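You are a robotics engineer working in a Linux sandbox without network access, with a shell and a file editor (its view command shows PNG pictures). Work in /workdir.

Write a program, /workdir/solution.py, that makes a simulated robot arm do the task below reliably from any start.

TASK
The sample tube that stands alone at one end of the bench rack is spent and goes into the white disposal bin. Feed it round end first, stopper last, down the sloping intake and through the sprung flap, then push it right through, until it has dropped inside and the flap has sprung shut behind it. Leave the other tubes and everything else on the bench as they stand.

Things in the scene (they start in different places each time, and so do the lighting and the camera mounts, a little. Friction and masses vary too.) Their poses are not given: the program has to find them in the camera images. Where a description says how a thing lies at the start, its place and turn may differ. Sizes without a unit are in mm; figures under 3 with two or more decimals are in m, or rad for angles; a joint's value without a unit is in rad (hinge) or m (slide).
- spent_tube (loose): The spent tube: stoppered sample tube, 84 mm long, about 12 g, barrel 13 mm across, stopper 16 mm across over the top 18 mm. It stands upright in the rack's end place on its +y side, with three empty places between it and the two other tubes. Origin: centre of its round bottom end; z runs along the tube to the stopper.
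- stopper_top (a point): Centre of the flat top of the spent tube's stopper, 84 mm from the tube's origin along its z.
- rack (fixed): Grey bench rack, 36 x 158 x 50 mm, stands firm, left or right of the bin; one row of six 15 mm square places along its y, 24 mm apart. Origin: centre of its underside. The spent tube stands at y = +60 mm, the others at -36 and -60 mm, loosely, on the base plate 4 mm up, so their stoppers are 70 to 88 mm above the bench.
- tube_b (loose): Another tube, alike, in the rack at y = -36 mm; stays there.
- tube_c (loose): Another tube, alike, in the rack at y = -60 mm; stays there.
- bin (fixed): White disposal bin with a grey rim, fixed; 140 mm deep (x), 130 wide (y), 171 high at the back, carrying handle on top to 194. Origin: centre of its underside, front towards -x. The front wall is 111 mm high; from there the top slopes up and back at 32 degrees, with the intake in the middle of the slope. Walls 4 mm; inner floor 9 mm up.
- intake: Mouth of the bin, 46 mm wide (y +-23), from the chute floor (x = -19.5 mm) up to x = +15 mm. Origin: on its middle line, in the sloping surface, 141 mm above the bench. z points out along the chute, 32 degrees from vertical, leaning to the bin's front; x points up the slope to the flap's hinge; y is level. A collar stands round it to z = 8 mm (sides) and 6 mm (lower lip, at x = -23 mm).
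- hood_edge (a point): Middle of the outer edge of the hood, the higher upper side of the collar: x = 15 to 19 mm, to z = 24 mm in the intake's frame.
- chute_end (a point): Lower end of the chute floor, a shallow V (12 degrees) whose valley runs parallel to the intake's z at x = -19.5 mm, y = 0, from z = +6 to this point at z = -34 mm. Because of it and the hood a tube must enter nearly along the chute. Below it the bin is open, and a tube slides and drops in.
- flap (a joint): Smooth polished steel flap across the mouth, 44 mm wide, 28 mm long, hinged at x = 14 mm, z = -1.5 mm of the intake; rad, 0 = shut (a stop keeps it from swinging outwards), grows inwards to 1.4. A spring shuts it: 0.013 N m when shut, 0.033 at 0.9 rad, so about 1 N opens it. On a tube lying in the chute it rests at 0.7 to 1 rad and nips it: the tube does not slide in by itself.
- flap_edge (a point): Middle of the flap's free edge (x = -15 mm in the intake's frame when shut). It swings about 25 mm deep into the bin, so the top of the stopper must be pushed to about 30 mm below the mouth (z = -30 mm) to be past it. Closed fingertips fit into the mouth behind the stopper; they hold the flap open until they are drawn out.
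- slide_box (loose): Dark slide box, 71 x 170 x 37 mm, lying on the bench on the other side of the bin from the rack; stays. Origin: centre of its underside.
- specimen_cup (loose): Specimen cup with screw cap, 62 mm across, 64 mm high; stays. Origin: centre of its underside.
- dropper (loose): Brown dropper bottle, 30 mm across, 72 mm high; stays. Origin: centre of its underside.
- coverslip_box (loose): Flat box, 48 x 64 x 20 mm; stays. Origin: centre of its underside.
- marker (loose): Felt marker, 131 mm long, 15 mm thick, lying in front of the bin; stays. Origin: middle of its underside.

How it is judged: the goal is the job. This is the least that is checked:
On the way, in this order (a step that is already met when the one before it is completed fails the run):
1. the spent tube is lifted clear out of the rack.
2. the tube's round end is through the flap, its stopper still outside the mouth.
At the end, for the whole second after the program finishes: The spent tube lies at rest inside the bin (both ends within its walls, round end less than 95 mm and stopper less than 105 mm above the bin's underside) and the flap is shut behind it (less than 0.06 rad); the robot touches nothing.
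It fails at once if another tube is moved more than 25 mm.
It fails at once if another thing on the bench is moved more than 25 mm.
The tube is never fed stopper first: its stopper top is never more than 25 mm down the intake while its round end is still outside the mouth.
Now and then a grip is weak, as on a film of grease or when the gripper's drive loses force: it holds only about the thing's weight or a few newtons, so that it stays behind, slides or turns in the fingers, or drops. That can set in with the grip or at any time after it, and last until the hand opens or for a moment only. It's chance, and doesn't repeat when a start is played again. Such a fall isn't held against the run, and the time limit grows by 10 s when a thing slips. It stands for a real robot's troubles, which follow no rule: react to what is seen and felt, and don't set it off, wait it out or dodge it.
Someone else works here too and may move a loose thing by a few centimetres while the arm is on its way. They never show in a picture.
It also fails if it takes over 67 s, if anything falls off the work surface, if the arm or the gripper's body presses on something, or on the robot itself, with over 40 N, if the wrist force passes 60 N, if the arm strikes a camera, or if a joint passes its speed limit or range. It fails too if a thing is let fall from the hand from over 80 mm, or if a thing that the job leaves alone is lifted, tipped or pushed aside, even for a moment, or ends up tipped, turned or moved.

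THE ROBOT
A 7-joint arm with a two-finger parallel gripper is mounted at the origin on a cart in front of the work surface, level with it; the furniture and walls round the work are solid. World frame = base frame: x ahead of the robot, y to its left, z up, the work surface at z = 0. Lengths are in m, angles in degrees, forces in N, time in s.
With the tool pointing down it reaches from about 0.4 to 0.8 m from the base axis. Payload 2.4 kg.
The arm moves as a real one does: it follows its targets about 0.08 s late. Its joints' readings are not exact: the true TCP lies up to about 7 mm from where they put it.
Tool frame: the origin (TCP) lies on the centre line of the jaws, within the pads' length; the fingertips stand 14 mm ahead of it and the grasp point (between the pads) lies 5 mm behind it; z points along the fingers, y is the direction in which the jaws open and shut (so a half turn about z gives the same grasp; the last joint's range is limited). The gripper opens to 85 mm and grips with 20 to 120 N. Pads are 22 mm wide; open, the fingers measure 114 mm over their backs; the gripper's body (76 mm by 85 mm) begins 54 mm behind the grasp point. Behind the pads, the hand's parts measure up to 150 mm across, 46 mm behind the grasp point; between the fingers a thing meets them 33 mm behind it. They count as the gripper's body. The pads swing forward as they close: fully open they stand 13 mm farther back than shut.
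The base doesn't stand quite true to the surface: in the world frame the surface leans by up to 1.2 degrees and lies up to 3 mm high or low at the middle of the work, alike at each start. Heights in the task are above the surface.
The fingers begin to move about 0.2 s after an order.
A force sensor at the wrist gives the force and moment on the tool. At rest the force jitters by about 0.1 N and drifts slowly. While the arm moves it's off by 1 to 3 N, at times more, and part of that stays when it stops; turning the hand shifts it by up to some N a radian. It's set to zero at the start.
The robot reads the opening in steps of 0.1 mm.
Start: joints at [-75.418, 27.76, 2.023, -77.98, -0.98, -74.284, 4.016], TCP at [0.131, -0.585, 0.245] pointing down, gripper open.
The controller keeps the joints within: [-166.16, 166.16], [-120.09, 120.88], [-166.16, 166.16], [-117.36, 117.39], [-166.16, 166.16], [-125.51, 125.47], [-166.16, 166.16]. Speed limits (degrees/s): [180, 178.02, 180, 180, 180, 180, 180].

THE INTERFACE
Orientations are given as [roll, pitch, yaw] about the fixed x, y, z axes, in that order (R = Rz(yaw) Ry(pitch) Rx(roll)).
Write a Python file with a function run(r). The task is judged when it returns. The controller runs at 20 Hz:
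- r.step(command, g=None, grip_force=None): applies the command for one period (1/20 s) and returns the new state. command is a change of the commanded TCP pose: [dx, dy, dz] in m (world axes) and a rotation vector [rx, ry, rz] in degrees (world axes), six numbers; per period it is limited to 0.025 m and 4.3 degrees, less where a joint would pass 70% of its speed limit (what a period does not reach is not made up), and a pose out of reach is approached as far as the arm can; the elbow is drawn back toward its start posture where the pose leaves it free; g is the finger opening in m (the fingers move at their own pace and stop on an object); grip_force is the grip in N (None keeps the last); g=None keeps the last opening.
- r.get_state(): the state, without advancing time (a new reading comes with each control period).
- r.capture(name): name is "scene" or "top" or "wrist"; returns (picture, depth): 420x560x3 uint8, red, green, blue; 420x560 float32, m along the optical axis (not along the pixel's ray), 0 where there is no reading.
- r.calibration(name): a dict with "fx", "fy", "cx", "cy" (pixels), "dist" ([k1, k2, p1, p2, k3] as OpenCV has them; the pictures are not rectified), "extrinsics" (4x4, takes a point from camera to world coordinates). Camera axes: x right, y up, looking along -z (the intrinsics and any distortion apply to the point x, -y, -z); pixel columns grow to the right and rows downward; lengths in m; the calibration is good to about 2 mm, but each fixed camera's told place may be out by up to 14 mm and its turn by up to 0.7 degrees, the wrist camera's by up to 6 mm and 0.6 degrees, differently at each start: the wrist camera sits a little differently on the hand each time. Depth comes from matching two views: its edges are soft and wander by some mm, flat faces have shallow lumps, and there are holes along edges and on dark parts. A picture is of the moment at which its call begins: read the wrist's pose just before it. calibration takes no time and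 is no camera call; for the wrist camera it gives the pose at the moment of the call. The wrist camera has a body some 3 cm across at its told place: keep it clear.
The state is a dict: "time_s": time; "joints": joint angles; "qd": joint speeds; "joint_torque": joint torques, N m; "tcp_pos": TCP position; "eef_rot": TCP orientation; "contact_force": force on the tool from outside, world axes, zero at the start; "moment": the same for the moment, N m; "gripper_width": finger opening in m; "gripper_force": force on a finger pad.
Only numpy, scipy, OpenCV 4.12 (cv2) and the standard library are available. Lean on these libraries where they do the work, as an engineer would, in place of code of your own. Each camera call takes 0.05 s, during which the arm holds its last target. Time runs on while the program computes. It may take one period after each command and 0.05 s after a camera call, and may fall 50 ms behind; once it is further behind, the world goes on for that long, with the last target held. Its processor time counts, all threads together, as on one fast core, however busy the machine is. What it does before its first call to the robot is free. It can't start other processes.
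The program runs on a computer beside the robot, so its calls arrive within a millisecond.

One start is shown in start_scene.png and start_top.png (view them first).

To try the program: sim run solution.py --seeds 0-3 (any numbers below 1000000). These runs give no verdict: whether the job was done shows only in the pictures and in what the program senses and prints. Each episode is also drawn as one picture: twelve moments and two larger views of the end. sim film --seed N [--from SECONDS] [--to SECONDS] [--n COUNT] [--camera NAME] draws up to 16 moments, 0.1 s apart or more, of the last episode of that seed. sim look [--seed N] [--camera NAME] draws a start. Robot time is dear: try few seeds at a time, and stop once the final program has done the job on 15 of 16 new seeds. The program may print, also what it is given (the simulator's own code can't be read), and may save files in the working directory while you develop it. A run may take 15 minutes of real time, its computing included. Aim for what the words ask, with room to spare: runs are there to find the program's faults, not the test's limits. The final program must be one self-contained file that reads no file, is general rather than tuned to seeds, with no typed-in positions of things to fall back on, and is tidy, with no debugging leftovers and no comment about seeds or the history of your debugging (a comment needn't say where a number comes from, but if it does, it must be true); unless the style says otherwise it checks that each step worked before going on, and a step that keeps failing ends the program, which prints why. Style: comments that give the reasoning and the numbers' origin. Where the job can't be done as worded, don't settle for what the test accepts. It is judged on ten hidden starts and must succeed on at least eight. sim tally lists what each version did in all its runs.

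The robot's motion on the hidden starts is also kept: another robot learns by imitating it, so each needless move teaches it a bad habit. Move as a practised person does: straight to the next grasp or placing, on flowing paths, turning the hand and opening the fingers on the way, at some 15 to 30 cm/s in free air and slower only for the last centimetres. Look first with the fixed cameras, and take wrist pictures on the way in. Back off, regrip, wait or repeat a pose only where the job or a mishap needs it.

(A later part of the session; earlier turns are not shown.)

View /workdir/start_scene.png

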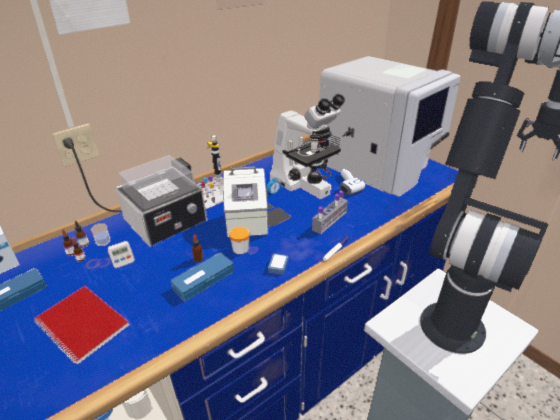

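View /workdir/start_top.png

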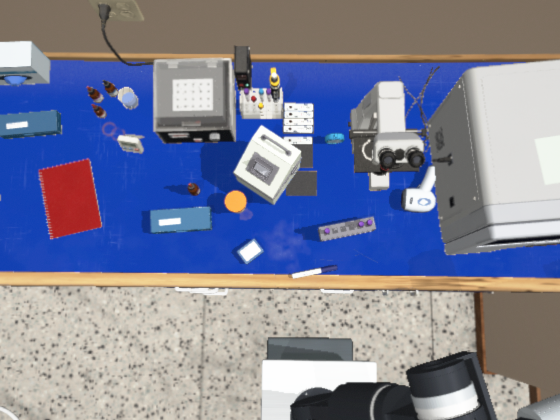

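```bash
cd /workdir && wc -l solution.py && sed -n 1,420p solution.py
```

```bash
cd /workdir && sed -n 420,860p solution.py
```

```bash
cd /workdir && sed -n 860,1400p solution.py
```

```text
1302 solution.py
"""Take the spent tube from the rack and post it through the flap of the disposal bin.

The top camera gives the rough places of rack and bin; wrist pictures on the way in give the
exact ones. The hand takes the tube by its stopper from above, feeds it down the chute until the
flap nips it, lets go, shuts its fingers and pushes the stopper past the flap. Holding the
stopper the fingers are 45 mm across and the mouth is 46, hence the two strokes.

Lengths are in m and angles in degrees. Sizes are the task's unless a comment says otherwise.
"""
import itertools
from collections import Counter, deque, namedtuple

import cv2
import numpy as np
from numpy.linalg import inv, norm
from scipy.interpolate import BSpline
from scipy.optimize import least_squares
from scipy.spatial.transform import Rotation

cv2.setNumThreads(1)        # all threads are charged as one core

MM = 1e-3
PERIOD = 0.05
UP = np.array([0.0, 0.0, 1.0])

# Tube, measured from the centre of its 18 mm stopper.
TO_TOP, TO_END = 9 * MM, 75 * MM
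STOPPER_R, BARREL_R = 8 * MM, 6.5 * MM
STANDING_Z = 79 * MM        # height of the stopper's centre in the rack
RACK_TOP = 50 * MM

# Hand.
TIP = 14 * MM               # fingertips ahead of the TCP
OPENING = 36 * MM           # 10 mm of play on each side of the stopper
NARROW = 29 * MM            # for a fallen tube, among other things
LOOSE = 23 * MM             # frees the stopper; the fingertips still fit in the mouth
EMPTY = 9 * MM              # narrower than any part of the tube
GRIP_FORCE = 35
REACH = 0.8

# Intake frame. The 22 mm wide fingertips must pass between the chute floor (x = -18 mm under
# their corners) and the wide open flap (x = +9 mm), so they push along x = -4 mm.
PUSH_X, PUSHED_Z = -4 * MM, -29.5 * MM
# With a bin near the robot, a hand in line with the chute would fold the elbow to its stop.
# It then leans towards the hood, as far as leaves 2 mm between hood and fingers.
FEED_LEAN, PUSH_LEAN = 10, 5
LIP_Z, COLLAR_Z, HOOD_Z = 6 * MM, 8 * MM, 24 * MM
# The stopper's shoulder stands 1.5 mm proud of the barrel and catches on the lip if it slides
# along the floor. So it is carried in 3 mm above the floor, and let go 4 mm beyond the lip.
TUBE_X = -8.5 * MM
FED_Z = LIP_Z - 4 * MM + TO_TOP         # stopper centre at release
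NIPPED_Z = -32 * MM     # with the round end this deep the flap's edge rests on the barrel
# Stopper centre in the tool frame. Held by its top 13 mm and 6 mm off the pads' middle, it
# gets that far with the pads' corners still clear of the lip.
HOLD = np.array([-6 * MM, 0, TIP - 4 * MM])

CRUISE = 0.27               # m/s
ACCELERATION = 0.6          # m/s^2 along a path
SIDEWAYS = 1.0              # m/s^2 in its bends
# Degrees/s. Round a picture the pace is 1.5 times this, and the controller allows 86 and 126.
TURN_RATE, JOINT_RATE = 56, 78
FEEDING_PACE = ((0.075, 0.10), (0.005, 0.04))       # (distance from the end, speed)
VIEWING_SWING = 25          # with the tube held at more, the camera looks past the mouth
SURE = 5 * MM               # the tube enters only when two sightings agree this well
BUMP = 12                   # N: well over the sensor's 3 N error, well under the 40 N limit
SETTLING = 2.2              # s; twice what a dropped tube was seen to need to come to rest
TRIES = 4                   # how often one step may be begun

Tube = namedtuple("Tube", "centre axis")    # stopper centre, unit vector towards the round end


class GiveUp(Exception):
    """The job cannot be finished."""


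class Dropped(Exception):
    """The fingers have closed on nothing."""


class Bumped(Exception):
    """The hand has met something firm."""


# ---------------------------------------------------------------------------------- geometry

def frame(rotation=np.eye(3), origin=(0, 0, 0)):
    pose = np.eye(4)
    pose[:3, :3], pose[:3, 3] = rotation, origin
    return pose


def turn(axes, angles):
    return Rotation.from_euler(axes, angles, degrees=True).as_matrix()


def apply(pose, points):
    return np.asarray(points) @ pose[:3, :3].T + pose[:3, 3]


def unit(v):
    return v / norm(v, axis=-1, keepdims=True)


def bearing(v):
    return np.degrees(np.arctan2(v[1], v[0]))


def wrap(angle):
    return (angle + 180) % 360 - 180


def difference(pose, other):
    """Shift and rotation vector, in world axes, that lead from the other pose to this one."""
    spin = Rotation.from_matrix(pose[:3, :3] @ other[:3, :3].T).as_rotvec(degrees=True)
    return np.r_[pose[:3, 3] - other[:3, 3], spin]


def beyond(v, tolerance):
    return v * (1 - tolerance / max(norm(v), tolerance))


def grid(*axes):
    return np.stack(np.meshgrid(*axes, indexing="ij"), -1).reshape(-1, len(axes))


# The fingers' outline seen along the jaws' axis, measured in wrist depth pictures.
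FINGER_SIDES = np.vstack([grid([-half, half], [0], np.linspace(front, back, 12)) * MM
                          for half, front, back in ((11, 14, -24), (13.5, -24, -49), (20, -49, -60))])

FLIP = turn("x", 180)       # hand pointing along -z, with its camera on the +x side


def pointing_down(yaw):
    return turn("z", yaw) @ FLIP


def placing(rotation, in_tool, in_world):
    """The hand pose with this rotation that brings a point of the tool frame to a place."""
    return frame(rotation, in_world - rotation @ in_tool)


def swing(tube):
    """Angle of a held tube from the fingers' direction; it can only turn about the jaws' axis."""
    return np.degrees(np.arctan2(tube.axis[0], tube.axis[2]))


def round_end(tube):
    return tube.centre + TO_END * tube.axis


class Grasp(namedtuple("Grasp", "angle along roll")):
    """A grasp of a tube that lies on something.

    `angle` is the tube's swing in the hand, `along` the pads' distance from the stopper's centre
    and `roll` the hand's tilt about the tube. A slanted hand takes the tube in its pads' lower
    corner. The lowest corner of the open fingers stays 2 mm above what the tube lies on.
    """

    def in_tool(self):
        axis = turn("y", self.angle) @ UP
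        x = -6.5 * MM * np.sign(np.round(axis[0] * axis[2], 2))
        corner = abs(axis[2]) * (11 * MM - abs(x)) + 22 * MM * abs(np.sin(np.radians(self.roll)))
        z = TIP - (STOPPER_R - 1.8 * MM - corner) / max(abs(axis[0]), 0.6)
        return Tube(np.array([x, 0, z]) - self.along * axis, axis)

    def pose(self, tube):
        level = unit(np.cross(tube.axis, UP)) * np.sign(self.angle)
        along = np.c_[np.cross(level, tube.axis), level, tube.axis]
        return placing(along @ turn("ZY", (self.roll, -self.angle)), self.in_tool().centre, tube.centre)


def posture(origins, rotations):
    """Shoulder-to-wrist distance and rough angles of joints 1, 5, 6 and 7 for hand poses.

    The link lengths were fitted to logged joint angles. Leaving out the links' side offsets
    and the elbow's swivel costs about 10 degrees.
    """
    shoulder, upper, fore, hand = 0.268, 0.440, 0.407, 0.300
    reach = origins - hand * rotations[:, :, 2] - shoulder * UP
    span = np.minimum(norm(reach, axis=1), upper + fore - MM)
    slope = (np.arctan2(norm(reach[:, :2], axis=1), reach[:, 2])
             + np.arccos((fore ** 2 + span ** 2 - upper ** 2) / (2 * fore * span)))
    forearm = Rotation.from_euler("ZY", np.c_[bearing(reach.T), np.degrees(slope)], degrees=True)
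    wrist = forearm.inv() * Rotation.from_matrix(rotations @ turn("z", 180))
    return span, np.c_[bearing(reach.T), wrist.as_euler("ZYZ", degrees=True)]


def reachable(pose, spare=0.0):
    """Whether the arm can take this pose inside its joints' ranges, with some reach to spare."""
    (span,), ((_, j5, j6, j7),) = posture(pose[None, :3, 3], pose[None, :3, :3])
    twist = wrap(bearing(pose[:3, 3]) - bearing(pose[:3, 0]))
    # The elbow's stop is at a span of 0.444 m; the wrist's 46 mm offset adds to it when turned.
    folded = 0.450 + 0.046 * max(0, np.sin(np.radians(-j5)))
    return (folded + spare < span < 0.80 and abs(j5) < 120 and 20 < j6 < 112
            and max(abs(j7), abs(twist)) < 152)


# -------------------------------------------------------------------------------- perception

class View:
    """One picture with its depth and the pose of its camera."""

    def __init__(self, rgb, depth, calibration, pose):
        self.rgb, self.depth, self.pose, self.eye = rgb, depth, pose, pose[:3, 3]
        self.focal = np.array([calibration["fx"], calibration["fy"]])
        self.middle = np.array([calibration["cx"], calibration["cy"]])
        self.distortion = np.asarray(calibration["dist"], float)

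    def rays(self, pixels):
        """Rays through the pixels, scaled to unit depth."""
        flat = (np.reshape(pixels, (-1, 1, 2)) - self.middle) / self.focal
        x, y = cv2.undistortPoints(flat, np.eye(3), self.distortion)[:, 0].T
        return np.c_[x, -y, -np.ones_like(x)] @ self.pose[:3, :3].T

    def depth_of(self, points):
        return (self.eye - points) @ self.pose[:3, 2]

    def project(self, points):
        # These lenses have radial distortion only.
        local = (points - self.eye) @ self.pose[:3, :3]
        flat = local[..., :2] * [1, -1] / np.maximum(-local[..., 2:], MM)
        r2 = (flat ** 2).sum(-1, keepdims=True)
        k1, k2, _, _, k3 = self.distortion
        return self.middle + self.focal * flat * (1 + r2 * (k1 + r2 * (k2 + r2 * k3)))

    def cloud(self, stride, mask=True):
        depth = cv2.medianBlur(self.depth, 5) * mask        # the median removes specks
        v, u = np.array(np.nonzero(depth[::stride, ::stride])) * stride
        return self.eye + self.rays(np.c_[u, v]) * depth[v, u, None]

    def surface(self, points):
        """What the camera sees in the direction of each point (NaN where there is no depth)."""
        depth = sample(self.depth, self.project(points), cv2.INTER_NEAREST)
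        scale = np.where(depth > 0, depth, np.nan) / self.depth_of(points)
        return self.eye + (points - self.eye) * scale[..., None]

    def purple(self):
        """About 0.3 on a stopper, lit or shaded; near 0 or below on bench, blood and labels."""
        red, green, blue = cv2.split(self.rgb.astype(np.float32))
        return (np.minimum(red, 0.8 * blue) - green) / (np.maximum(red, blue) + 10)


def sample(image, pixels, interpolation=cv2.INTER_LINEAR):
    where = np.float32(pixels).reshape(len(pixels), -1, 2)
    return cv2.remap(image, where, None, interpolation).reshape(pixels.shape[:-1])


class Edges:
    """Points along known straight edges of a thing, to be laid onto a picture of it."""

    def __init__(self, lines):
        """Each line: its two ends in mm, a direction towards its brighter side, a point count."""
        self.points = np.vstack([np.linspace(a, b, n) for a, b, _, n in lines]) * MM
        self.along = np.vstack([[unit(np.subtract(b, a))] * n for a, b, _, n in lines])
        self.bright = np.vstack([[side] * n for _, _, side, n in lines])

    def drawn(self, view, pose):
        """Pixels of the points, and picture normals that point to the brighter side."""
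        pixels, ahead, aside = (view.project(apply(pose, self.points + 0.1 * MM * step))
                                for step in (0, self.along, self.bright))
        normals = unit((ahead - pixels)[:, ::-1] * [-1, 1])
        return pixels, normals * np.sign((normals * (aside - pixels)).sum(1, keepdims=True))

    def best_shift(self, view, grey, pose, shifts):
        """The shifted pose with most contrast; capped, so that no one strong edge decides."""
        _, normals = self.drawn(view, pose)
        pixels = view.project(apply(pose, self.points + shifts[:, None]))
        log = cv2.GaussianBlur(np.log(grey + 8), (0, 0), 1.5)
        contrast = sample(log, pixels + 2 * normals) - sample(log, pixels - 2 * normals)
        return pose @ frame(origin=shifts[np.clip(contrast, -0.4, 0.4).mean(1).argmax()])

    def matched(self, view, grey, pose, reach, blur):
        """Find the edges within `reach` pixels. Returns a function: pose -> misses in pixels."""
        pixels, normals = self.drawn(view, pose)
        steps = np.arange(-reach - 1, reach + 1.01, 0.25)
        across = sample(cv2.GaussianBlur(grey, (0, 0), blur),
                        pixels[:, None] + normals[:, None] * steps[:, None])
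        rise = across[:, 6:] - across[:, :-6]
        found = pixels + normals * steps[3:-3][rise.argmax(1), None]
        seen = rise.max(1) > 2

        def misses(pose):
            gap = ((view.project(apply(pose, self.points)) - found) * normals).sum(1)
            return np.where(seen, gap, 2 * reach)
        return misses


# The open pads in the tool frame: both borders of the bright side, the far side and the tip of
# the dark face. Fitted to wrist pictures, then placed in x by spinning the hand over a stopper
# and in z by touching the bench.
PAD_EDGES = Edges([line for s in (-1, 1) for line in (
    ((9.4, s * 45.25, -3), (9.4, s * 45.6, -33), (0, s, 0), 10),
    ((9.4, s * 50.55, -12), (9.4, s * 50.75, -33), (0, -s, 0), 8),
    ((-10.9, s * 42.7, -4), (-10.9, s * 42.9, -23), (-1, 0, 0), 6),
    ((6.4, s * 42.7, -0.1), (-9.6, s * 42.7, -0.1), (0, 0, 1), 6),
    ((9.4, s * 43.2, -0.1), (9.4, s * 44.2, -0.1), (0, 0, 1), 3))])

# The grey plate round the mouth (measured in wrist pictures against flap edge and hood) and
# the sides of the slope, in the intake frame. The tube hides the middle of the lower border.
INTAKE_EDGES = Edges([line for s in (-1, 1) for line in (
    ((-28, s * 41.4, 1.5), (26, s * 41.4, 1.5), (0, s, 0), 10),
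    ((28.7, s * 2, 0), (28.7, s * 24, 0), (1, 0, 0), 8),
    ((-31.3, s * 14, 1.5), (-31.3, s * 38, 1.5), (-1, 0, 0), 7),
    ((-40, s * 65, 0), (45, s * 65, 0), (0, -s, 0), 6))])

SLOPE_POINTS = np.array([(x, y, 0) for x, y in grid(np.arange(-46, 47, 6.5), np.arange(-56, 57, 7))
                         if abs(x) > 36 or abs(y) > 46]) * MM       # the bare white slope

# The slope rises 30 mm from the front wall to the intake.
INTAKE_IN_BIN = frame(turn("y", -32), (-0.070 + 0.030 / np.tan(np.radians(32)), 0, 0.141))


def wrist_mount(view):
    """True pose of the wrist camera on the hand, from a view of the open pads in the tool frame.

    The told place is up to 6 mm out, twice the play of the fingers in the mouth. A shift that
    makes the pads fit also cancels the small error of turn for things close to the pads.
    """
    grey = np.float32(view.rgb.max(2))
    pads = PAD_EDGES.best_shift(view, grey, frame(), grid(*[np.arange(-9, 9.1, 1.5)] * 3) * MM)
    for reach in (4, 2):
        misses = PAD_EDGES.matched(view, grey, pads, reach, blur=0.8)
        fit = least_squares(lambda t: misses(frame(origin=t * MM)), pads[:3, 3] / MM,
                            loss="cauchy", f_scale=0.7, ftol=1e-4)
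        pads = frame(origin=fit.x * MM)
    if np.mean(abs(fit.fun) < 1.5) < 0.6:
        raise GiveUp("the wrist camera does not show the finger pads")
    return inv(pads) @ view.pose


def bench_cloud(view):
    """The top camera's points over the bench, as heights above it."""
    points = view.cloud(2)
    points = points[(points[:, 0] > 0.33) & (points[:, 0] < 1.0) & (abs(points[:, 1]) < 0.7)]
    basis = np.c_[points[:, :2], np.ones(len(points))]
    height = points[:, 2]
    for tolerance in (0.03, 0.012, 0.007):
        flat = abs(height) < tolerance
        plane = np.linalg.lstsq(basis[flat], points[flat, 2], rcond=None)[0]
        height = points[:, 2] - basis @ plane
    return np.c_[points[:, :2], height]


def purple_spots(view, height):
    """Purple spots in a fixed camera's picture, taken to be at a given height, within reach."""
    purple = cv2.GaussianBlur(view.purple(), (0, 0), 1)
    v, u = np.nonzero((purple > 0.09) & (purple == cv2.dilate(purple, np.ones((5, 5)))))
    if not len(u):
        return np.empty((0, 3))
    rays = view.rays(np.c_[u, v])
    spots = view.eye + rays * (height - view.eye[2]) / rays[:, 2:]
    return spots[(spots[:, 0] > 0.33) & (norm(spots[:, :2], axis=1) < REACH)]


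def find_rack_stoppers(view):
    """The spent tube's stopper, then the two that stand in line with it 96 and 120 mm away."""
    spots = purple_spots(view, STANDING_Z + TO_TOP) - TO_TOP * UP
    best, least = None, 15 * MM
    for lone, last in itertools.permutations(spots, 2):
        gaps = norm(spots - (0.2 * lone + 0.8 * last), axis=1)
        miss = abs(norm(lone - last) - 0.120) + gaps.min()
        if miss < least:
            best, least = np.array([lone, spots[gaps.argmin()], last]), miss
    return best


def find_intake(cloud):
    """Rough intake frame: the raised patch with the bin's outline and sloping top."""
    raised = cloud[(cloud[:, 2] > 0.10) & (cloud[:, 2] < 0.20)]
    cells = tuple(np.int32((raised[:, :2] - raised[:, :2].min(0)) / 0.008).T)
    occupied = np.zeros(np.max(cells, axis=1) + 1, np.uint8)
    occupied[cells] = 1
    count, labels = cv2.connectedComponents(
        cv2.morphologyEx(occupied, cv2.MORPH_OPEN, np.ones((3, 3))), connectivity=4)
    best, least = None, 25 * MM
    for label in range(1, count):
        patch = raised[labels[cells] == label]
        centre, size, angle = cv2.minAreaRect(np.float32(patch[:, :2]))
        for yaw in angle + 90 * np.arange(4):
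            pose = frame(turn("z", yaw), (*centre, 0))
            x, _, z = apply(inv(pose), patch).T
            top = np.minimum(0.111 + (x + 0.070) * np.tan(np.radians(32)), 0.171)
            miss = np.median(abs(top - z)) + 0.3 * (abs(max(size) - 0.14) + abs(min(size) - 0.13))
            if miss < least:
                best, least = pose @ INTAKE_IN_BIN, miss
    return best


def sight_intake(view, guess):
    """Intake frame from a wrist picture, or None: depth fixes the slope, edges the place on it."""
    points = view.surface(apply(guess, SLOPE_POINTS))
    points = points[abs(apply(inv(guess), points)[:, 2]) < 25 * MM]
    on_slope = np.ones(len(points), bool)
    for tolerance in (8 * MM, 4 * MM, 2 * MM):
        if on_slope.sum() < 30:
            return None
        middle = points[on_slope].mean(0)
        normal = np.linalg.svd(points[on_slope] - middle, full_matrices=False)[2][2]
        on_slope = abs((points - middle) @ normal) < tolerance
    points, normal = points[on_slope], normal * np.sign(normal[2])
    pose = frame(turn("z", bearing(-normal)) @ INTAKE_IN_BIN[:3, :3],
                 guess[:3, 3] + normal * ((middle - guess[:3, 3]) @ normal))

    grey = np.float32(view.rgb[..., 0])     # in red the blue bench is darkest
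    span = np.arange(-45, 45.1, 2.5)        # half as much again as the top camera's worst error
    pose = INTAKE_EDGES.best_shift(view, grey, pose, grid(span, span, [0]) * MM)
    for reach in (5, 4):
        # In dim light a moving picture shows each edge several times; the blur merges them.
        misses = INTAKE_EDGES.matched(view, grey, pose, reach, blur=2.0)

        def moved(q):
            return pose @ frame(Rotation.from_rotvec(q[3:], degrees=True).as_matrix(), q[:3] * MM)

        def errors(q):
            return np.r_[misses(moved(q)), apply(inv(moved(q)), points)[:, 2] / MM]
        pose = moved(least_squares(errors, np.zeros(6), loss="soft_l1", f_scale=0.5, max_nfev=5).x)
    # At full speed the blur itself moves an edge by up to 4 pixels.
    return pose if np.mean(abs(misses(pose)) < 4) > 0.7 else None
```

```text

def sight_stopper(view, near, within, others=()):
    """Centre of the stopper nearest to a place, but for `others`, in a wrist picture, or None."""
    behind = view.depth > view.depth_of(near) + within + 0.03
    mask = np.uint8((view.purple() > 0.1) & ~behind)
    count, labels, stats, middles = cv2.connectedComponentsWithStats(
        cv2.morphologyEx(mask, cv2.MORPH_OPEN, np.ones((3, 3))))
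    best = None
    for label in range(1, count):
        depths = view.depth[(labels == label) & (view.depth > 0)]
        if len(depths) < 30:
            continue
        depth, ray = np.median(depths), view.rays(middles[label])[0]
        area = stats[label, cv2.CC_STAT_AREA] * (depth / view.focal[0] / MM) ** 2
        # A stopper shows 200 to 350 mm^2, and its centre lies about 7 mm behind its face.
        centre = view.eye + ray * depth + unit(ray) * 7 * MM
        known = norm(centre[:2]) > REACH or any(norm(centre - other) < 15 * MM for other in others)
        if 90 < area < 520 and norm(centre - near) < within and not known:
            best, within = centre, norm(centre - near)
    return best


def sight_axis(view, centre, directions):
    """The direction from the stopper in which the depth picture shows the barrel, or None."""
    aside = np.array([-0.65, 0, 0.65, -1.9, 1.9]) * BARREL_R       # three on it, two beside it
    line = centre + directions[:, None] * np.linspace(18 * MM, 66 * MM, 9)[:, None]
    across = np.cross(directions[:, None], unit(line - view.eye))
    sine = np.maximum(norm(across, axis=-1, keepdims=True), 0.05)
    points = line[:, :, None] + (across / sine)[:, :, None] * aside[:, None]
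    # How far the seen surface stands proud of the axis, towards the camera.
    proud = sine * (norm(points - view.eye, axis=-1) - norm(view.surface(points) - view.eye, axis=-1))
    miss = proud[..., :3] - np.sqrt(BARREL_R ** 2 - aside[:3] ** 2)
    fits = np.nan_to_num(np.exp(-(miss / (2.5 * MM)) ** 2)).mean(2)
    flat = np.all(proud[..., 3:] > 0, axis=2)       # a face that merely lies at the right depth
    score = (fits * ~flat * (sine[..., 0] > 0.2)).mean(1)
    if score.max() < 0.3:
        return None
    close = directions @ directions[score.argmax()] > 0.97
    return unit(np.maximum(score - 0.7 * score.max(), 0) * close @ directions)


def fan(headings, elevations):
    a, e = np.radians(grid(headings, elevations)).T
    return np.c_[np.cos(a) * np.cos(e), np.sin(a) * np.cos(e), np.sin(e)]


ANY_WAY = fan(np.arange(0, 360, 4), np.arange(-85, 46, 5))
BETWEEN_PADS = fan([0], np.arange(-10, 181, 1))


def flap_is_shut(view, intake):
    """Shut, the flap lies 1.5 mm under the slope; a tube holds it 15 mm down or stands on it."""
    face = grid(np.arange(-11, -2, 2), np.arange(-16, 17, 2), [-1.5]) * MM
    z = apply(inv(intake), view.surface(apply(intake, face)))[:, 2]
    z = z[np.isfinite(z)]
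    return len(z) > 10 and np.mean(abs(z + 1 * MM) < 3 * MM) > 0.75


def box(half_x, half_y, back, front):
    """Points that fill a box of the tool frame, given in mm."""
    return grid(np.linspace(-half_x, half_x, 2 + half_x // 8),
                np.linspace(-half_y, half_y, 2 + half_y // 6), np.linspace(back, front, 6)) * MM


class Relief:
    """Height map of the bench, for finding room for the hand and a carried tube."""

    CELL = 6 * MM
    CORNER = np.array([0.1, -0.8])
    SHAPE = (170, 270)

    FINGERS = box(11, 29, -24, 12)      # opened to NARROW
    BODY = np.vstack([box(20, 56, -59, -30), box(38, 45, -170, -59), box(55, 60, -350, -170),
                      box(20, 23, -150, -110) + (0.084, 0.015, 0)])     # linkage to camera

    def __init__(self, cloud):
        self.height = np.full(self.SHAPE, -1.0)
        # The top camera's depth has lumps of about 9 mm on the bare bench.
        self.add(np.c_[cloud[:, :2], np.where(abs(cloud[:, 2]) < 10 * MM, 0, cloud[:, 2])])

    def cells(self, points):
        index = np.int32((points[:, :2] - self.CORNER) / self.CELL)
        return tuple(np.clip(index, 0, np.array(self.SHAPE) - 1).T)

    def add(self, cloud):
        """New points replace what was known, except tall things, which a view may only graze."""
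        cells = self.cells(cloud)
        self.height[cells] = np.where(self.height[cells] > 0.1, self.height[cells], -1.0)
        np.maximum.at(self.height, cells, cloud[:, 2])
        self.grown = {}

    def add_wrist_view(self, view):
        # The fingers reach to 0.17 m from the camera, and depth is smeared round their outline.
        hand = cv2.dilate(np.uint8((view.depth > 0) & (view.depth < 0.185)), np.ones((19, 19)))
        self.add(view.cloud(3, hand == 0))

    def remove(self, tube, ground):
        """Take the spent tube off the map, down to what it rests on."""
        line = np.linspace(tube.centre - TO_TOP * tube.axis, round_end(tube), 30)
        mask = np.zeros(self.SHAPE, np.uint8)
        mask[self.cells(line)] = 1
        near = cv2.dilate(mask, cv2.getStructuringElement(cv2.MORPH_ELLIPSE, (5, 5))) > 0
        near &= self.height < line[:, 2].max() + 12 * MM
        self.height[near] = np.minimum(self.height[near], ground)
        self.grown = {}

    def under(self, points, within):
        """The greatest height within some distance of each point."""
        size = 2 * round(within / self.CELL) + 1
        if size not in self.grown:
            self.grown[size] = cv2.dilate(self.height, np.ones((size, size)))
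        return self.grown[size][self.cells(points)]

    def clears(self, points, margin):
        ground = self.under(points, margin)
        return np.all((ground < 6 * MM) | (points[:, 2] > ground + max(margin, 2 * MM)))

    def has_room(self, pose, margin=0.0):
        """Whether the hand can come to a pose along its fingers. The body gets 8 mm more."""
        stops = [pose @ frame(origin=(0, 0, -back)) for back in (0, 0.05, 0.1)]
        return (all(self.clears(apply(stop, self.FINGERS), margin)
                    and self.clears(apply(stop, self.BODY), margin + 8 * MM) for stop in stops)
                and reachable(pose, margin))

    def lets_pass(self, path, carried):
        """Whether a path is free between its rise from the start and its last 13 cm."""
        away = norm(path.track[:, :2] - path.track[0, :2], axis=1) > 0.03
        points = np.vstack([self.FINGERS, self.BODY, carried])
        return all(self.clears(apply(Path.pose(row), points), 12 * MM)
                   for row in path.track[away & (path.left > 0.13)][::10])


# ------------------------------------------------------------------------------------ motion

class Path:
    """A smooth move from rest to rest that cuts the corners at its via points.

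    The hand turns on the way, except over the distances `steady` after the start and before
    the end. `first` and `last` list (distance, speed) limits, counted likewise.
    """

    STEPS = np.linspace(0, 1, 300)

    def __init__(self, start, vias, goal, steady=(0, 0), first=(), last=()):
        corners = np.array([start[:3, 3], *vias, goal[:3, 3]])
        degree = min(2, len(corners) - 1)
        knots = np.r_[[0] * degree, np.linspace(0, 1, len(corners) - degree + 1), [1] * degree]
        points = BSpline(knots, corners, degree)(self.STEPS)
        lengths = norm(np.diff(points, axis=0), axis=1) + 1e-7
        gone = np.r_[0, np.cumsum(lengths)]
        self.left = gone[-1] - gone

        after, before = np.array(steady) / max(gone[-1], 1.3 * sum(steady))
        share = np.interp(gone / gone[-1], (after, 1 - before), (0, 1))
        ease = share ** 2 * (3 - 2 * share)
        begin, end = self.angles(start), self.angles(goal)
        self.track = np.c_[points, begin + ease[:, None] * (end - begin)]

        limit = np.minimum(CRUISE, TURN_RATE / (norm(end - begin) * np.gradient(ease, gone) + 1e-6))
        rotations = turn("ZYX", self.track[:, 3:]) @ FLIP
        joints = np.unwrap(posture(points, rotations)[1], period=360, axis=0)
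        limit = np.minimum(limit, JOINT_RATE / (abs(np.gradient(joints, gone, axis=0)).max(1) + 1e-6))
        bend = norm(np.gradient(np.gradient(points, gone, axis=0), gone, axis=0), axis=1)
        limit = np.minimum(limit, np.sqrt(SIDEWAYS / (bend + 1e-6)))
        for zones, distance in ((first, gone), (last, self.left)):
            for reach, speed in zones:
                limit[distance <= reach] = np.minimum(limit[distance <= reach], speed)
        limit[[0, -1]] = 0
        # v^2 may change by at most 2 a ds, ahead of each limit and after it.
        ramp = 2 * ACCELERATION * gone
        speed = np.sqrt(np.maximum(np.minimum(
            np.minimum.accumulate(limit ** 2 - ramp) + ramp,
            np.minimum.accumulate((limit ** 2 + ramp)[::-1])[::-1] - ramp), 1e-12))
        self.times = np.r_[0, np.cumsum(2 * lengths / (speed[1:] + speed[:-1]))]

    @staticmethod
    def angles(pose):
        """Yaw, pitch and roll, the yaw unwound so that the last joint never crosses its stop."""
        angles = Rotation.from_matrix(pose[:3, :3] @ FLIP).as_euler("ZYX", degrees=True)
        outward = bearing(pose[:3, 3])
        return np.r_[outward + wrap(angles[0] - outward), angles[1:]]

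    @staticmethod
    def pose(point):
        return frame(turn("ZYX", point[3:]) @ FLIP, point[:3])

    def at(self, time):
        return np.array([np.interp(time, self.times, column) for column in self.track.T])


class Arm:
    """Follows paths, which may be corrected under way, and takes pictures without stopping."""

    def __init__(self, robot):
        self.robot = robot
        self.state = robot.get_state()
        self.target = self.earlier = self.pose      # where the hand is and was meant to be
        self.sent = self.pose                       # the controller's target, as reckoned here
        self.pace = 1.0
        self.trail = deque([self.pose], 60)
        self.opening, self.holding = None, False
        self.lens = robot.calibration("wrist")
        self.mount = inv(self.pose) @ self.lens["extrinsics"]
        self.begin(lambda start: Path(start, [], start))

    @property
    def pose(self):
        return frame(turn("xyz", self.state["eef_rot"]), self.state["tcp_pos"])

    @property
    def left(self):
        return np.interp(self.clock, self.path.times, self.path.left)

    def begin(self, plan):
        """Start a move. `plan` makes the path from a start pose and is asked again by `amend`."""
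        self.plan, self.start = plan, self.target
        self.path, self.clock, self.owed = plan(self.start), 0.0, 0.0
        self.offset, self.blended = np.zeros(6), 1.0
        self.rest_force = self.state["contact_force"]

    def amend(self):
        """Change over to the path as planned with the latest sightings, without a jump."""
        here, progress = self.point(), np.interp(self.clock, self.path.times, Path.STEPS)
        self.path = self.plan(self.start)
        self.clock = np.interp(progress, Path.STEPS, self.path.times)
        self.offset, self.blended = here - self.path.at(self.clock), 0.0

    def point(self):
        share = min(self.blended, 1)
        return self.path.at(self.clock) + self.offset * (1 - share ** 2 * (3 - 2 * share))

    def tick(self, periods=1.0, guarded=True):
        advance, self.owed = (periods + self.owed) * self.pace * PERIOD, 0.0
        self.clock += advance
        # A correction is worked in at about 4 cm/s, and over no less than 0.3 s.
        self.blended += advance / max(0.3, norm(self.offset[:3]) / 0.04)
        self.send(Path.pose(self.point()))
        if guarded and norm(self.state["contact_force"] - self.rest_force) > BUMP:
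            self.recoil()
            raise Bumped
        if self.holding and self.state["gripper_width"] < EMPTY:
            self.holding = False
            self.brake()
            raise Dropped

    def send(self, target):
        step = difference(target, self.sent)
        self.state = self.robot.step(step, self.opening, GRIP_FORCE)
        # As logged, the hand is midway between the two targets before this one, to within 1 mm
        # and a fifth of a step. Anything more is a step that the controller cut short and will
        # not make up: it is worked off here, and the move slows down meanwhile.
        error = (difference(self.pose, self.target) + difference(self.pose, self.earlier)) / 2
        stride = difference(target, self.target)
        shift = beyond(error[:3], 1 * MM + 0.2 * norm(stride[:3]))
        spin = beyond(error[3:], 0.5 + 0.2 * norm(stride[3:]))
        self.sent = frame(Rotation.from_rotvec(0.3 * spin, degrees=True).as_matrix() @ target[:3, :3],
                          target[:3, 3] + 0.3 * shift)
        self.pace = min(self.pace + 0.15, np.interp(norm(shift), (2 * MM, 6 * MM), (1, 0.15)))
        self.earlier, self.target = self.target, target
        if norm(target[:3, 3] - self.trail[-1][:3, 3]) > 5 * MM:
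            self.trail.append(target)

    def recoil(self):
        """Give way 2 mm to a contact; at a measured 15 N/mm that takes the load off."""
        push = unit(self.state["contact_force"] - self.rest_force)
        self.earlier = self.target = self.pose
        self.send(frame(self.pose[:3, :3], self.state["tcp_pos"] + 2 * MM * push))
        self.begin(lambda start: Path(start, [], start))
        for _ in range(3):
            self.tick(guarded=False)
        self.rest_force = self.state["contact_force"]

    def brake(self):
        for periods in (0.85, 0.7, 0.55, 0.4, 0.25, 0.1):
            self.tick(periods)
        self.begin(lambda start: Path(start, [], start))

    def until(self, left):
        while self.left > left:
            self.tick()

    def finish(self):
        while self.clock < self.path.times[-1] or self.blended < 1:
            self.tick()

    def wait(self, seconds):
        for _ in range(round(seconds / PERIOD)):
            self.tick()

    def move(self, vias, goal, **profile):
        self.begin(lambda start: Path(start, vias, goal, **profile))
        self.finish()

    def retrace(self, distance):
        """Go back the way the hand came."""
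        here = self.target[:3, 3]
        self.move([], next((pose for pose in reversed(self.trail)
                            if norm(pose[:3, 3] - here) > distance), self.trail[0]))

    def look(self):
        """Wrist picture. The period it costs is made up half before it and half after."""
        self.tick(1.5)
        self.owed, self.earlier = 0.5, self.target
        self.state = self.robot.get_state()
        return View(*self.robot.capture("wrist"), self.lens, self.pose @ self.mount)

    def look_from(self, camera):
        calibration = self.robot.calibration(camera)
        return View(*self.robot.capture(camera), calibration, np.array(calibration["extrinsics"]))

    def grip(self):
        """Shut the fingers. Raises Dropped if there was nothing between them."""
        self.opening = 0.0
        self.wait(0.25)
        for _ in range(20):
            width = self.state["gripper_width"]
            self.tick()
            if self.state["gripper_width"] < 20 * MM and width - self.state["gripper_width"] < MM:
                break
        self.holding = True

    def release(self, opening):
        """Open the fingers; they begin to move 0.2 s after the order."""
        self.holding, self.opening = False, opening
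        self.wait(0.25)


# ----------------------------------------------------------------------------------- the job

class Job:
    """Each step checks its own result and returns the step to take next, or None when done."""

    def __init__(self, robot):
        self.arm = arm = Arm(robot)
        for _ in range(3):
            top = arm.look_from("top")
            self.cloud = bench_cloud(top)
            stoppers, self.intake = find_rack_stoppers(top), find_intake(self.cloud)
            if stoppers is not None and self.intake is not None:
                break
        else:
            raise GiveUp("the top camera does not show the rack's three tubes and the bin")
        arm.mount = wrist_mount(View(*robot.capture("wrist"), arm.lens, arm.mount))
        self.first_views = {"top": top, "scene": arm.look_from("scene")}
        self.relief = Relief(self.cloud)
        self.tube = Tube(stoppers[0], -UP)          # in the world, as last seen
        self.place = stoppers[0]                    # its stopper when it stands in the rack
        self.others = stoppers[1:]
        self.gripped = self.held = None             # in the tool frame: as taken, as last seen
        self.lean = self.needed_lean()
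        self.yaw = self.grasp_yaw()

    def run(self):
        step, begun = self.fetch, Counter()
        while step:
            begun[step] += 1
            if begun[step] > (2 * TRIES if step == self.search else TRIES):
                raise GiveUp(f"the step '{step.__name__}' keeps failing")
            try:
                step = step()
            except Dropped:
                print("The tube is not between the fingers any more.")
                step = self.search
            except Bumped:
                print(f"The hand met something in the step '{step.__name__}'.")
                step = self.back_off

    def in_intake(self, point):
        return apply(inv(self.intake), point)

    def needed_lean(self):
        """The elbow has 5 degrees left at a span of 0.505 m; each degree of lean adds 5 mm."""
        hand = self.intake @ frame(FLIP, (0, 0, 0.08))
        span = posture(hand[None, :3, 3], hand[None, :3, :3])[0][0]
        return np.clip((0.505 - span) / 0.005, 0, FEED_LEAN)

    def upright_grasp(self, yaw):
        return placing(pointing_down(yaw) @ turn("y", -self.lean), HOLD, self.tube.centre)

    def grasp_yaw(self):
        """The bin's own yaw, or the nearest that keeps the wrist camera off tall things."""
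        tall = self.cloud[(self.cloud[:, 2] > 0.16) & (self.cloud[:, 0] > 0.38), :2]

        def gap(yaw):       # 15 mm of camera, 25 mm of survey error and 25 mm to spare suffice
            camera = apply(self.upright_grasp(yaw), self.arm.mount[:3, 3])
            return min(np.partition(norm(tall - camera[:2], axis=1), 3)[3], 65 * MM)
        return max(bearing(self.intake[:3, 0]) + np.array([0, -15, 15, -30, 30, -45, 45, 60, 75]),
                   key=gap)

    def pushing(self, tip_z, y=0.0):
        """Hand pose with the fingertips on the pushing line, which a lean tilts a little."""
        lean = min(self.lean, PUSH_LEAN)
        x = PUSH_X + 0.45 * np.radians(lean) * min(tip_z, 0.03)
        return self.intake @ placing(FLIP @ turn("y", -lean), TIP * UP, np.array([x, y, tip_z]))

    def lift(self, lead_in, goal, rises):
        """Via points straight up, for the least of `rises` that lets the move pass over all."""
        start = self.arm.target
        carried = np.empty((0, 3))
        if self.arm.holding:
            carried = np.linspace(self.held.centre, round_end(self.held), 6)
        for rise in rises:
            rise = min(rise, 0.32 - start[2, 3])
            vias = [start[:3, 3] + share * rise * UP for share in (0.15, 1) if rise > 0.02]
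            if self.relief.lets_pass(Path(start, vias + lead_in, goal, (rise / 2, 0.09)), carried):
                break
        return vias

    # The plain run: fetch, feed, push.

    def fetch(self):
        """Swing in from the start, inside the nearest tall thing on the bench, to the tube."""
        start, bearings = self.arm.target[:3, 3], bearing(self.cloud.T)
        tall = self.cloud[(self.cloud[:, 2] > 0.15) & (self.cloud[:, 0] > 0.38)
                          & (bearings > bearing(start)) & (bearings < bearing(self.place) - 5)]
        vias = []
        if len(tall) > 10:
            corner = tall[np.argsort(norm(tall[:, :2], axis=1))[10]]    # past any stray points
            # The camera juts out 0.10 m; 0.405 m is as near to its base as the arm can swing.
            radius = max(0.405, norm(corner[:2]) - 0.16)
            arc = [(-16, radius), (6, radius)]
            if bearing(self.place) - bearing(corner) > 55:      # the far side: keep off the base
                arc.append((32, radius + 0.02))
            vias = [turn("z", bearing(corner) + side) @ (out, 0, start[2]) for side, out in arc]
        if not self.descend(vias, looks=(0.20, 0.115, 0.06)):
            return self.search
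        # The wrist camera has now shown by how much the top camera is out.
        error = (self.tube.centre - self.place) * [1, 1, 0]
        self.place, self.others = self.tube.centre, self.others + error
        self.intake = frame(origin=error) @ self.intake
        self.relief = Relief(self.cloud + error)
        self.relief.remove(self.tube, RACK_TOP)
        return self.take(Tube(HOLD, turn("y", self.lean) @ UP))

    def descend(self, vias, looks):
        """Come down round the standing tube's stopper, correcting by sight. False if unseen."""
        arm = self.arm

        def plan(start):
            grasp = self.upright_grasp(self.yaw)
            above = [grasp[:3, 3] + height * UP for height in (0.12, 0.02) if vias]
```

```text
            above = [grasp[:3, 3] + height * UP for height in (0.12, 0.02) if vias]
            return Path(start, [*vias, *above], grasp, (0, 0.12), last=[(0.025, 0.09)])

        arm.opening = OPENING
        arm.begin(plan)
        for left in looks:
            arm.until(left)
            seen = sight_stopper(arm.look(), self.tube.centre, 55 * MM, self.others)
            if seen is not None:
                self.tube = Tube(seen, -UP)
                arm.amend()
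        if seen is None:
            arm.brake()
            return False
        arm.until(6 * MM)       # the fingers start late enough to be ordered from here
        return True

    def take(self, in_tool):
        self.arm.grip()
        self.gripped = self.held = in_tool
        return self.feed

    def still_held(self, view):
        """Update the tube's pose in the hand. False if it has slid or turned: a weak grip."""
        hand = view.pose @ inv(self.arm.mount)
        centre = sight_stopper(view, apply(hand, self.held.centre), 45 * MM)
        if centre is None:
            return False
        axis = sight_axis(view, centre, BETWEEN_PADS @ hand[:3, :3].T)
        now = Tube(apply(inv(hand), centre) * [1, 0, 1],
                   self.held.axis if axis is None else axis @ hand[:3, :3])
        # Changes under 2 mm and 4 degrees are within the error of the measurement.
        if norm(now.centre - self.held.centre) > 2 * MM or abs(swing(now) - swing(self.held)) > 4:
            self.held = now
        return (norm(now.centre - self.gripped.centre) < 7 * MM
                and abs(swing(now) - swing(self.gripped)) < 12)

    def feeding(self):
        """Hand pose that lays the held tube in the chute, as deep as collar and hood allow."""
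        rotation = FLIP @ turn("y", -swing(self.held))
        pose = placing(rotation, self.held.centre, np.array([TUBE_X, 0, FED_Z]))
        x, _, z = apply(pose, FINGER_SIDES).T
        # Lowest allowed z over the lip, the open mouth, the hood and the slope above it.
        lowest = np.array([LIP_Z + 2 * MM, 2 * MM, HOOD_Z + 3 * MM, COLLAR_Z])
        pose[2, 3] += max(0, np.max(lowest[np.digitize(x / MM, (-15, 13.5, 22))] - z))
        return self.intake @ pose

    def aim(self):
        """Look at tube and mouth, and correct the move. Returns whether the grip is firm, and by
        how much the goal has moved (infinite if the mouth was not seen)."""
        before, view = self.feeding(), self.arm.look()
        firm = self.still_held(view)
        if not firm:
            return False, np.inf
        self.arm.tick()         # spreads the computing over two periods
        intake = sight_intake(view, self.intake)
        if intake is None:
            return True, np.inf
        self.intake = intake
        self.arm.amend()
        return True, norm(difference(self.feeding(), before)[:3])

    def feed(self):
        """Lift, carry and slide the tube through the flap in one move."""
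        arm = self.arm

        def lead_in(goal):      # straight along the chute from 40 mm before the flap
            return [goal[:3, 3] + out * self.intake[:3, 2] for out in (0.135, 0.070)]

        def plan(start):
            goal = self.feeding()
            return Path(start, lift + lead_in(goal), goal, steady,
                        first=[(0.04, 0.15)], last=[(0.13, 0.15), *FEEDING_PACE])

        if swing(self.held) > VIEWING_SWING:
            lift = self.lift([], self.standoff(), (0.2, 0.3))
            arm.move(lift, self.standoff(), steady=(0.08, 0), first=[(0.02, 0.1)])
            return self.line_up
        goal = self.feeding()
        lift = self.lift(lead_in(goal), goal, (0.14, 0.2, 0.3))
        # The tube is carried upright and tilted late, at 6 mm of way per degree: tilted, a
        # dropped tube somersaults off the bench's front edge.
        way = Path(arm.target, lift + lead_in(goal), goal).left[0]
        steady = (max(0.07, way - 0.10 - 0.006 * norm(difference(goal, arm.target)[3:])), 0.10)
        arm.begin(plan)
        arm.until(arm.left - 0.06)
        firm, moved = self.still_held(arm.look()), np.inf
        # The round end reaches the collar at 0.07. The middle look stands in for a failed first.
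        for left, needed in ((0.195, True), (0.16, False), (0.125, True)):
            if firm and (needed or moved == np.inf):
                arm.until(left)
                firm, moved = self.aim()
        if firm and moved < SURE:
            return self.slide_in()
        arm.brake()
        return self.line_up if firm else self.put_back

    def slide_in(self):
        """Go on into the mouth. A last look, slow and sharp, aims the fingertips."""
        self.arm.until(0.065)
        if not self.aim()[0]:
            self.arm.brake()
            return self.put_back
        return self.let_go()

    def let_go(self):
        """End the feeding stroke and release the tube, provided that the flap has nipped it."""
        arm = self.arm
        arm.until(10 * MM)
        self.still_held(arm.look())
        arm.until(2 * MM)
        goal = Path.pose(arm.path.track[-1])
        self.tube = Tube(apply(goal, self.held.centre), goal[:3, :3] @ self.held.axis)
        if self.in_intake(round_end(self.tube))[2] > NIPPED_Z:
            arm.finish()
            return self.put_back
        arm.release(LOOSE)
        return self.from_chute()

    def from_chute(self):
        shoulder = self.in_intake(self.tube.centre)[2] - TO_TOP
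        return self.push if shoulder < LIP_Z - 1 * MM else self.feed_on

    def round_to(self, start, goal, **profile):
        """Path between poses at the mouth; a hand that is slanted or off line backs out first."""
        if start[:3, 2] @ goal[:3, 2] > 0.97 and norm(apply(inv(goal), start[:3, 3])[:2]) < 8 * MM:
            return Path(start, [], goal, **profile)
        vias = [apply(start, (0, 0, -0.04)), apply(goal, (0, 0, -0.07)), apply(goal, (0, 0, -0.02))]
        return Path(start, vias, goal, (0.02, 0.035), **profile)

    def push(self):
        """Draw the fingers off the stopper, shut them behind it and push it past the flap."""
        arm = self.arm
        _, y, z = self.in_intake(self.tube.centre)
        y = np.clip(y, -6 * MM, 6 * MM)         # the shut fingers have 8 mm of play each side
        behind = max(z + TO_TOP, COLLAR_Z) + 6 * MM
        arm.begin(lambda start: self.round_to(start, self.pushing(behind, y)))
        arm.until(9 * MM)
        view = arm.look()
        seen = sight_stopper(view, self.tube.centre, 40 * MM)
        if seen is not None and self.in_intake(seen)[2] + TO_TOP > behind - 2.5 * MM:
            self.tube = Tube(seen, self.tube.axis)
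            arm.finish()
            return self.from_chute()
        arm.opening = 0.0
        arm.finish()
        intake = sight_intake(view, self.intake)        # the closest sighting is the best
        self.intake = self.intake if intake is None else intake
        for _ in range(20):
            if arm.state["gripper_width"] > 15 * MM:
                arm.tick()
        try:
            arm.move([], self.pushing(PUSHED_Z, y), last=[(0.1, 0.09), (0.008, 0.03)])
            arm.wait(0.1)
        except Bumped:
            print("The push ended early, on a contact.")
        fallen = arm.state["time_s"]

        arm.move([], self.pushing(0.06, y), first=[(0.035, 0.12)])
        view, mouth = arm.look(), apply(self.intake, (TUBE_X, 0, 0))
        seen = sight_stopper(view, mouth, 50 * MM)
        if seen is not None or not flap_is_shut(view, self.intake):
            print("The flap has not shut behind the tube.")
            self.tube = Tube(mouth if seen is None else seen, self.tube.axis)
            return self.from_chute()
        arm.wait(max(0, fallen + SETTLING - arm.state["time_s"]))
        print("The tube has gone in and the flap is shut.")
        return None

    # After a mishap.

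    def back_off(self):
        self.arm.retrace(0.03)
        if not self.arm.holding:
            return self.search
        return self.line_up if self.way_out() else self.feed

    def way_out(self):
        """Via points that draw a held tube straight out of the mouth; none if it is elsewhere."""
        x, y, z = self.in_intake(apply(self.arm.target, self.held.centre))
        if np.hypot(x, y) > 0.05 or not 0 < z < 0.15:
            return []
        return [self.arm.target[:3, 3] + max(out - z, 0) * self.intake[:3, 2] for out in (0.1, 0.13)]

    def standoff(self):
        """Hand pose with the round end some 50 mm before the flap and the mouth in view."""
        rotation = FLIP @ turn("y", -min(swing(self.held), VIEWING_SWING))
        return self.intake @ placing(rotation, self.held.centre, np.array([TUBE_X, 0, 0.13]))

    def line_up(self):
        """Stop before the mouth and look again, until its place is sure."""
        arm = self.arm

        def plan(start):
            goal = self.feeding()
            vias = [goal[:3, 3] + out * self.intake[:3, 2] for out in (0.085, 0.06)]
            return Path(start, vias, goal, (0, 0.07), last=FEEDING_PACE)

        arm.move(self.way_out()[:1], self.standoff(), steady=(0.07, 0))
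        for _ in range(3):
            arm.begin(lambda start: Path(start, [], self.standoff()))
            firm, moved = self.aim()
            arm.finish()
            if not firm:
                return self.put_back
            if moved < SURE:
                arm.begin(plan)
                return self.slide_in()
        raise GiveUp("the wrist camera does not show the bin's mouth")

    def with_room(self, poses, what):
        for pose in poses:
            if self.relief.has_room(pose):
                return pose
        raise GiveUp(f"there is no room for the hand to {what}")

    def yaws(self):
        return self.yaw + np.array([0, 40, -40, 80, -80, 120, -120])

    def feed_on(self):
        """The flap holds the tube but its shoulder is short of the lip: regrip and lift it in."""
        arm = self.arm

        def plan(start):
            # The pads go no lower or deeper than keeps them off the lip.
            stopper = np.maximum(self.in_intake(self.tube.centre), (-0.014, -1, FED_Z + 5 * MM))
            goal = self.intake @ placing(FLIP @ turn("y", -self.lean), HOLD, stopper)
            return self.round_to(start, goal, last=[(0.02, 0.06)])

        arm.opening = NARROW
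        arm.begin(plan)
        arm.until(0.03)
        seen = sight_stopper(arm.look(), self.tube.centre, 25 * MM)
        if seen is None:
            arm.brake()
            return self.search
        self.tube = Tube(seen, self.tube.axis)
        arm.amend()
        arm.finish()
        self.take(Tube(HOLD, turn("y", self.lean) @ UP))
        self.still_held(arm.look())
        goal = self.feeding()
        rise = (goal[:3, 3] - arm.target[:3, 3]) @ self.intake[:3, 0] * self.intake[:3, 0]
        arm.move([], frame(origin=rise) @ arm.target)
        arm.begin(lambda start: Path(start, [], goal, last=[(0.1, 0.05)]))
        return self.let_go()

    def put_back(self):
        """A weak grip will not open the flap: stand the tube in the rack and take it afresh."""
        print("The tube has shifted in the fingers; standing it in the rack to take it afresh.")
        arm = self.arm

        def upright(yaw, tube, height):
            return placing(pointing_down(yaw) @ turn("y", -swing(tube)), round_end(tube),
                           np.r_[self.place[:2], height])

        # A loosely held tube hangs plumb, so it swings back as the hand does.
        plumb = Tube(self.held.centre, self.gripped.axis)
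        depth = max(10 * MM, RACK_TOP + 8 * MM - (round_end(self.held)[2] - TIP))
        self.yaw = bearing(self.with_room(
            (upright(yaw, plumb, depth + 5 * MM) for yaw in self.yaws()), "reach the rack")[:3, 0])
        hover = upright(self.yaw, plumb, RACK_TOP + 20 * MM)
        vias = self.way_out()
        if norm(hover[:2, 3] - arm.target[:2, 3]) > 0.05:
            vias.append(np.r_[hover[:2, 3], max(hover[2, 3] + 0.08, arm.target[2, 3])])
        arm.move(vias, hover, steady=(0.08 if len(vias) > 1 else 0, 0.02))
        for _ in range(3):
            before = self.held = Tube(self.held.centre, plumb.axis)
            self.still_held(arm.look())
            if self.held is before:
                break
            plumb = self.held
            arm.move([], upright(self.yaw, self.held, RACK_TOP + 10 * MM))
        entry = apply(arm.target, round_end(self.held))[2] - RACK_TOP + 6 * MM
        arm.move([], upright(self.yaw, self.held, depth), first=[(entry, 0.035)])
        arm.release(OPENING)
        self.tube = Tube(self.place, -UP)
        return self.search

    def search(self):
        """Find the tube, wherever it has ended up, and choose how to go on."""
        self.arm.release(OPENING)
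        below = np.r_[self.arm.target[:2, 3], STOPPER_R]
        step, centre = self.examine(below)
        if step:
            return step
        for place in ([] if centre is None else [centre]) + self.likely_places(below):
            if self.hover_over(place):
                step, _ = self.examine(place)
                if step:
                    return step
        raise GiveUp("no camera shows the tube")

    def examine(self, place):
        """Watch the tube until it is still. Returns the step for it, if clear, and its stopper."""
        arm, last = self.arm, None
        for _ in range(15):
            arm.wait(0.2)
            view = arm.look()
            centre = sight_stopper(view, place, 0.35, self.others)
            if centre is None:
                return None, last
            if last is not None and norm(centre - last) < 1.5 * MM:
                break
            last = centre
        if self.in_chute(centre):
            self.tube = Tube(centre, -self.intake[:3, 2])
            return self.from_chute(), centre
        if self.in_rack(centre):
            self.tube, self.place = Tube(centre, -UP), centre
            return self.regrasp, centre
        axis = sight_axis(view, centre, ANY_WAY)
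        if axis is None:
            return None, centre
        self.tube = Tube(centre, axis)
        self.relief.add_wrist_view(view)
        self.relief.remove(self.tube, min(centre[2], round_end(self.tube)[2]) - STOPPER_R)
        return self.pick_up, centre

    def in_rack(self, centre):
        row = unit(self.others[1] - self.place)
        along = np.clip((centre - self.place) @ row, -0.1, 0.1)
        return norm(centre - self.place - along * row) < 10 * MM

    def in_chute(self, centre):
        x, y, z = self.in_intake(centre)
        return abs(x - TUBE_X) < 10 * MM and abs(y) < 17 * MM and -0.04 < z < 0.06

    def likely_places(self, below):
        """Purple spots that are new to the fixed cameras, then places that they may not see."""
        spots = []
        for camera, first in self.first_views.items():
            old = purple_spots(first, STOPPER_R)
            spots += sorted((spot for spot in purple_spots(self.arm.look_from(camera), STOPPER_R)
                             if not len(old) or norm(old - spot, axis=1).min() > 12 * MM),
                            key=lambda spot: norm(spot - below))[:2]
        round_bin = [apply(self.intake, (-0.08, side, 0)) * [1, 1, 0] for side in (-0.13, 0.13)]
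        return [*spots, below, self.place, *round_bin]

    def hover_over(self, place):
        """Bring the wrist camera over a place, above the bin's handle. False if there is no room."""
        poses = (placing(pointing_down(yaw), np.array([ahead, 0, 0]), np.r_[place[:2], 0.24])
                 for yaw in self.yaws() for ahead in (0.02, 0.08, -0.05))
        goal = next((pose for pose in poses if self.relief.has_room(pose, 15 * MM)), None)
        if goal is not None:
            self.arm.move(self.lift([], goal, (0.06, 0.12, 0.24)), goal)
        return goal is not None

    def regrasp(self):
        """Take the tube from the rack again."""
        self.relief.remove(self.tube, RACK_TOP)
        grasp = self.with_room(map(self.upright_grasp, self.yaws()), "take the tube")
        self.yaw, vias = bearing(grasp[:3, 0]), []
        if norm(grasp[:2, 3] - self.arm.target[:2, 3]) > 10 * MM:
            vias = [np.r_[self.arm.target[:2, 3], max(self.arm.target[2, 3], 0.16)]]
        if not self.descend(vias, looks=[0.06]):
            return self.search
        return self.take(Tube(HOLD, turn("y", self.lean) @ UP))

    def slanted_grasps(self, tube):
        """Grasps by the stopper that need no regrip: at 40 to 60 degrees to the tube the hand
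        clears the bench now and the bin later. A tube that leans needs less."""
        steep = np.degrees(np.arccos(-tube.axis[2]))
        return [Grasp(np.clip(steep, 5, angle), 0, 0) for angle in (50, 60, 40)]

    def pick_up(self):
        """Take a fallen tube; if no slanted grasp has room, first lay it where one has."""
        arm = self.arm
        # From above, best with the camera towards the round end, as the slanted grasp has it.
        # Near the robot the hand must tilt to spare the elbow.
        across = [Grasp(side * angle, along, roll)
                  for angle, roll in ((90, 0), (72, 0), (108, 0), (90, 8), (90, -8))
                  for along in (0.025, 0, 0.045, 0.062) for side in (1, -1)]
        grasp = next((grasp for grasp in self.slanted_grasps(self.tube) + across
                      if self.relief.has_room(grasp.pose(self.tube))), None)
        if grasp is None:
            raise GiveUp("the tube has fallen where the hand cannot take it")

        def lead_in(goal):
            return [apply(goal, (0, 0, -back)) for back in (0.11, 0.02)]

        def plan(start):
            goal = grasp.pose(self.tube)
            return Path(start, lift + lead_in(goal), goal, (0, 0.08),
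                        last=[(0.03, 0.09), (0.008, 0.03)])

        goal = grasp.pose(self.tube)
        lift = self.lift(lead_in(goal), goal, (0, 0.08, 0.16))
        arm.opening = NARROW
        arm.begin(plan)
        arm.until(0.06)
        view = arm.look()
        centre = sight_stopper(view, self.tube.centre, 12 * MM, self.others)
        if centre is None:
            arm.brake()
            return self.search
        axis = sight_axis(view, centre, ANY_WAY[ANY_WAY @ self.tube.axis > 0.95])
        self.tube = Tube(centre, self.tube.axis if axis is None else axis)
        arm.amend()
        arm.finish()
        step = self.take(grasp.in_tool())
        return self.lay_down(grasp) if grasp in across else step

    def free_bed(self, grasp):
        """The nearest place and heading at which the held tube could lie for a slanted grasp."""
        ways = grid(*[np.arange(-0.24, 0.241, 0.03)] * 2, np.arange(-180, 180, 15))
        # A turn of 90 degrees takes about as long as a shift of 15 cm.
        ways = ways[np.argsort(norm(ways * [1, 1, 0.15 / 90], axis=1))]
        centres = np.c_[self.tube.centre[:2] + ways[:, :2], np.full(len(ways), STOPPER_R)]
        axes = Rotation.from_euler("z", bearing(self.tube.axis) + ways[:, 2], True).apply([1, 0, 0])
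        # A slanted hand reaches a tube only if it lies roughly across the line of the arm.
        free = abs(np.sum(axes * unit(centres), axis=1)) < 0.6
        for points in (centres + along * axes for along in np.linspace(-0.01, 0.07, 5)):
            free &= abs(self.relief.under(points, 0.024)) < 6 * MM
            free &= self.relief.under(points - (0.06, 0, 0), 6 * MM) > -0.02    # not at the edge
        for margin in (18 * MM, 6 * MM):
            for tube in map(Tube, centres[free], axes[free]):
                if (any(self.relief.has_room(slanted.pose(tube), margin)
                        for slanted in self.slanted_grasps(tube)[:2])
                        and self.relief.has_room(grasp.pose(tube), margin)):
                    return tube
        raise GiveUp("there is no free bench on which to turn the tube round")

    def lay_down(self, grasp):
        """Lay the tube, held across the fingers, on free bench, clear of its front edge."""
        arm, tube = self.arm, self.free_bed(grasp)
        goal = grasp.pose(tube)
        goal[2, 3] += 3 * MM        # the bench may lie that much high
        highest = self.relief.under(np.linspace(self.tube.centre, tube.centre, 20), 0.07).max()
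        height = np.clip(highest, 0.02, 0.2) + TIP + 0.05
        vias = [np.r_[pose[:2, 3], height - less]
                for pose, less in ((arm.target, 0.03), (arm.target, 0), (goal, 0), (goal, 0.03))]
        arm.move(vias, goal, steady=(height - 0.05,) * 2, last=[(0.012, 0.03)])
        arm.release(NARROW)
        arm.move([], frame(origin=0.10 * UP) @ goal)
        return self.search


def run(r):
    try:
        Job(r).run()
    except GiveUp as reason:
        print(f"Stopped: {reason}.")
```

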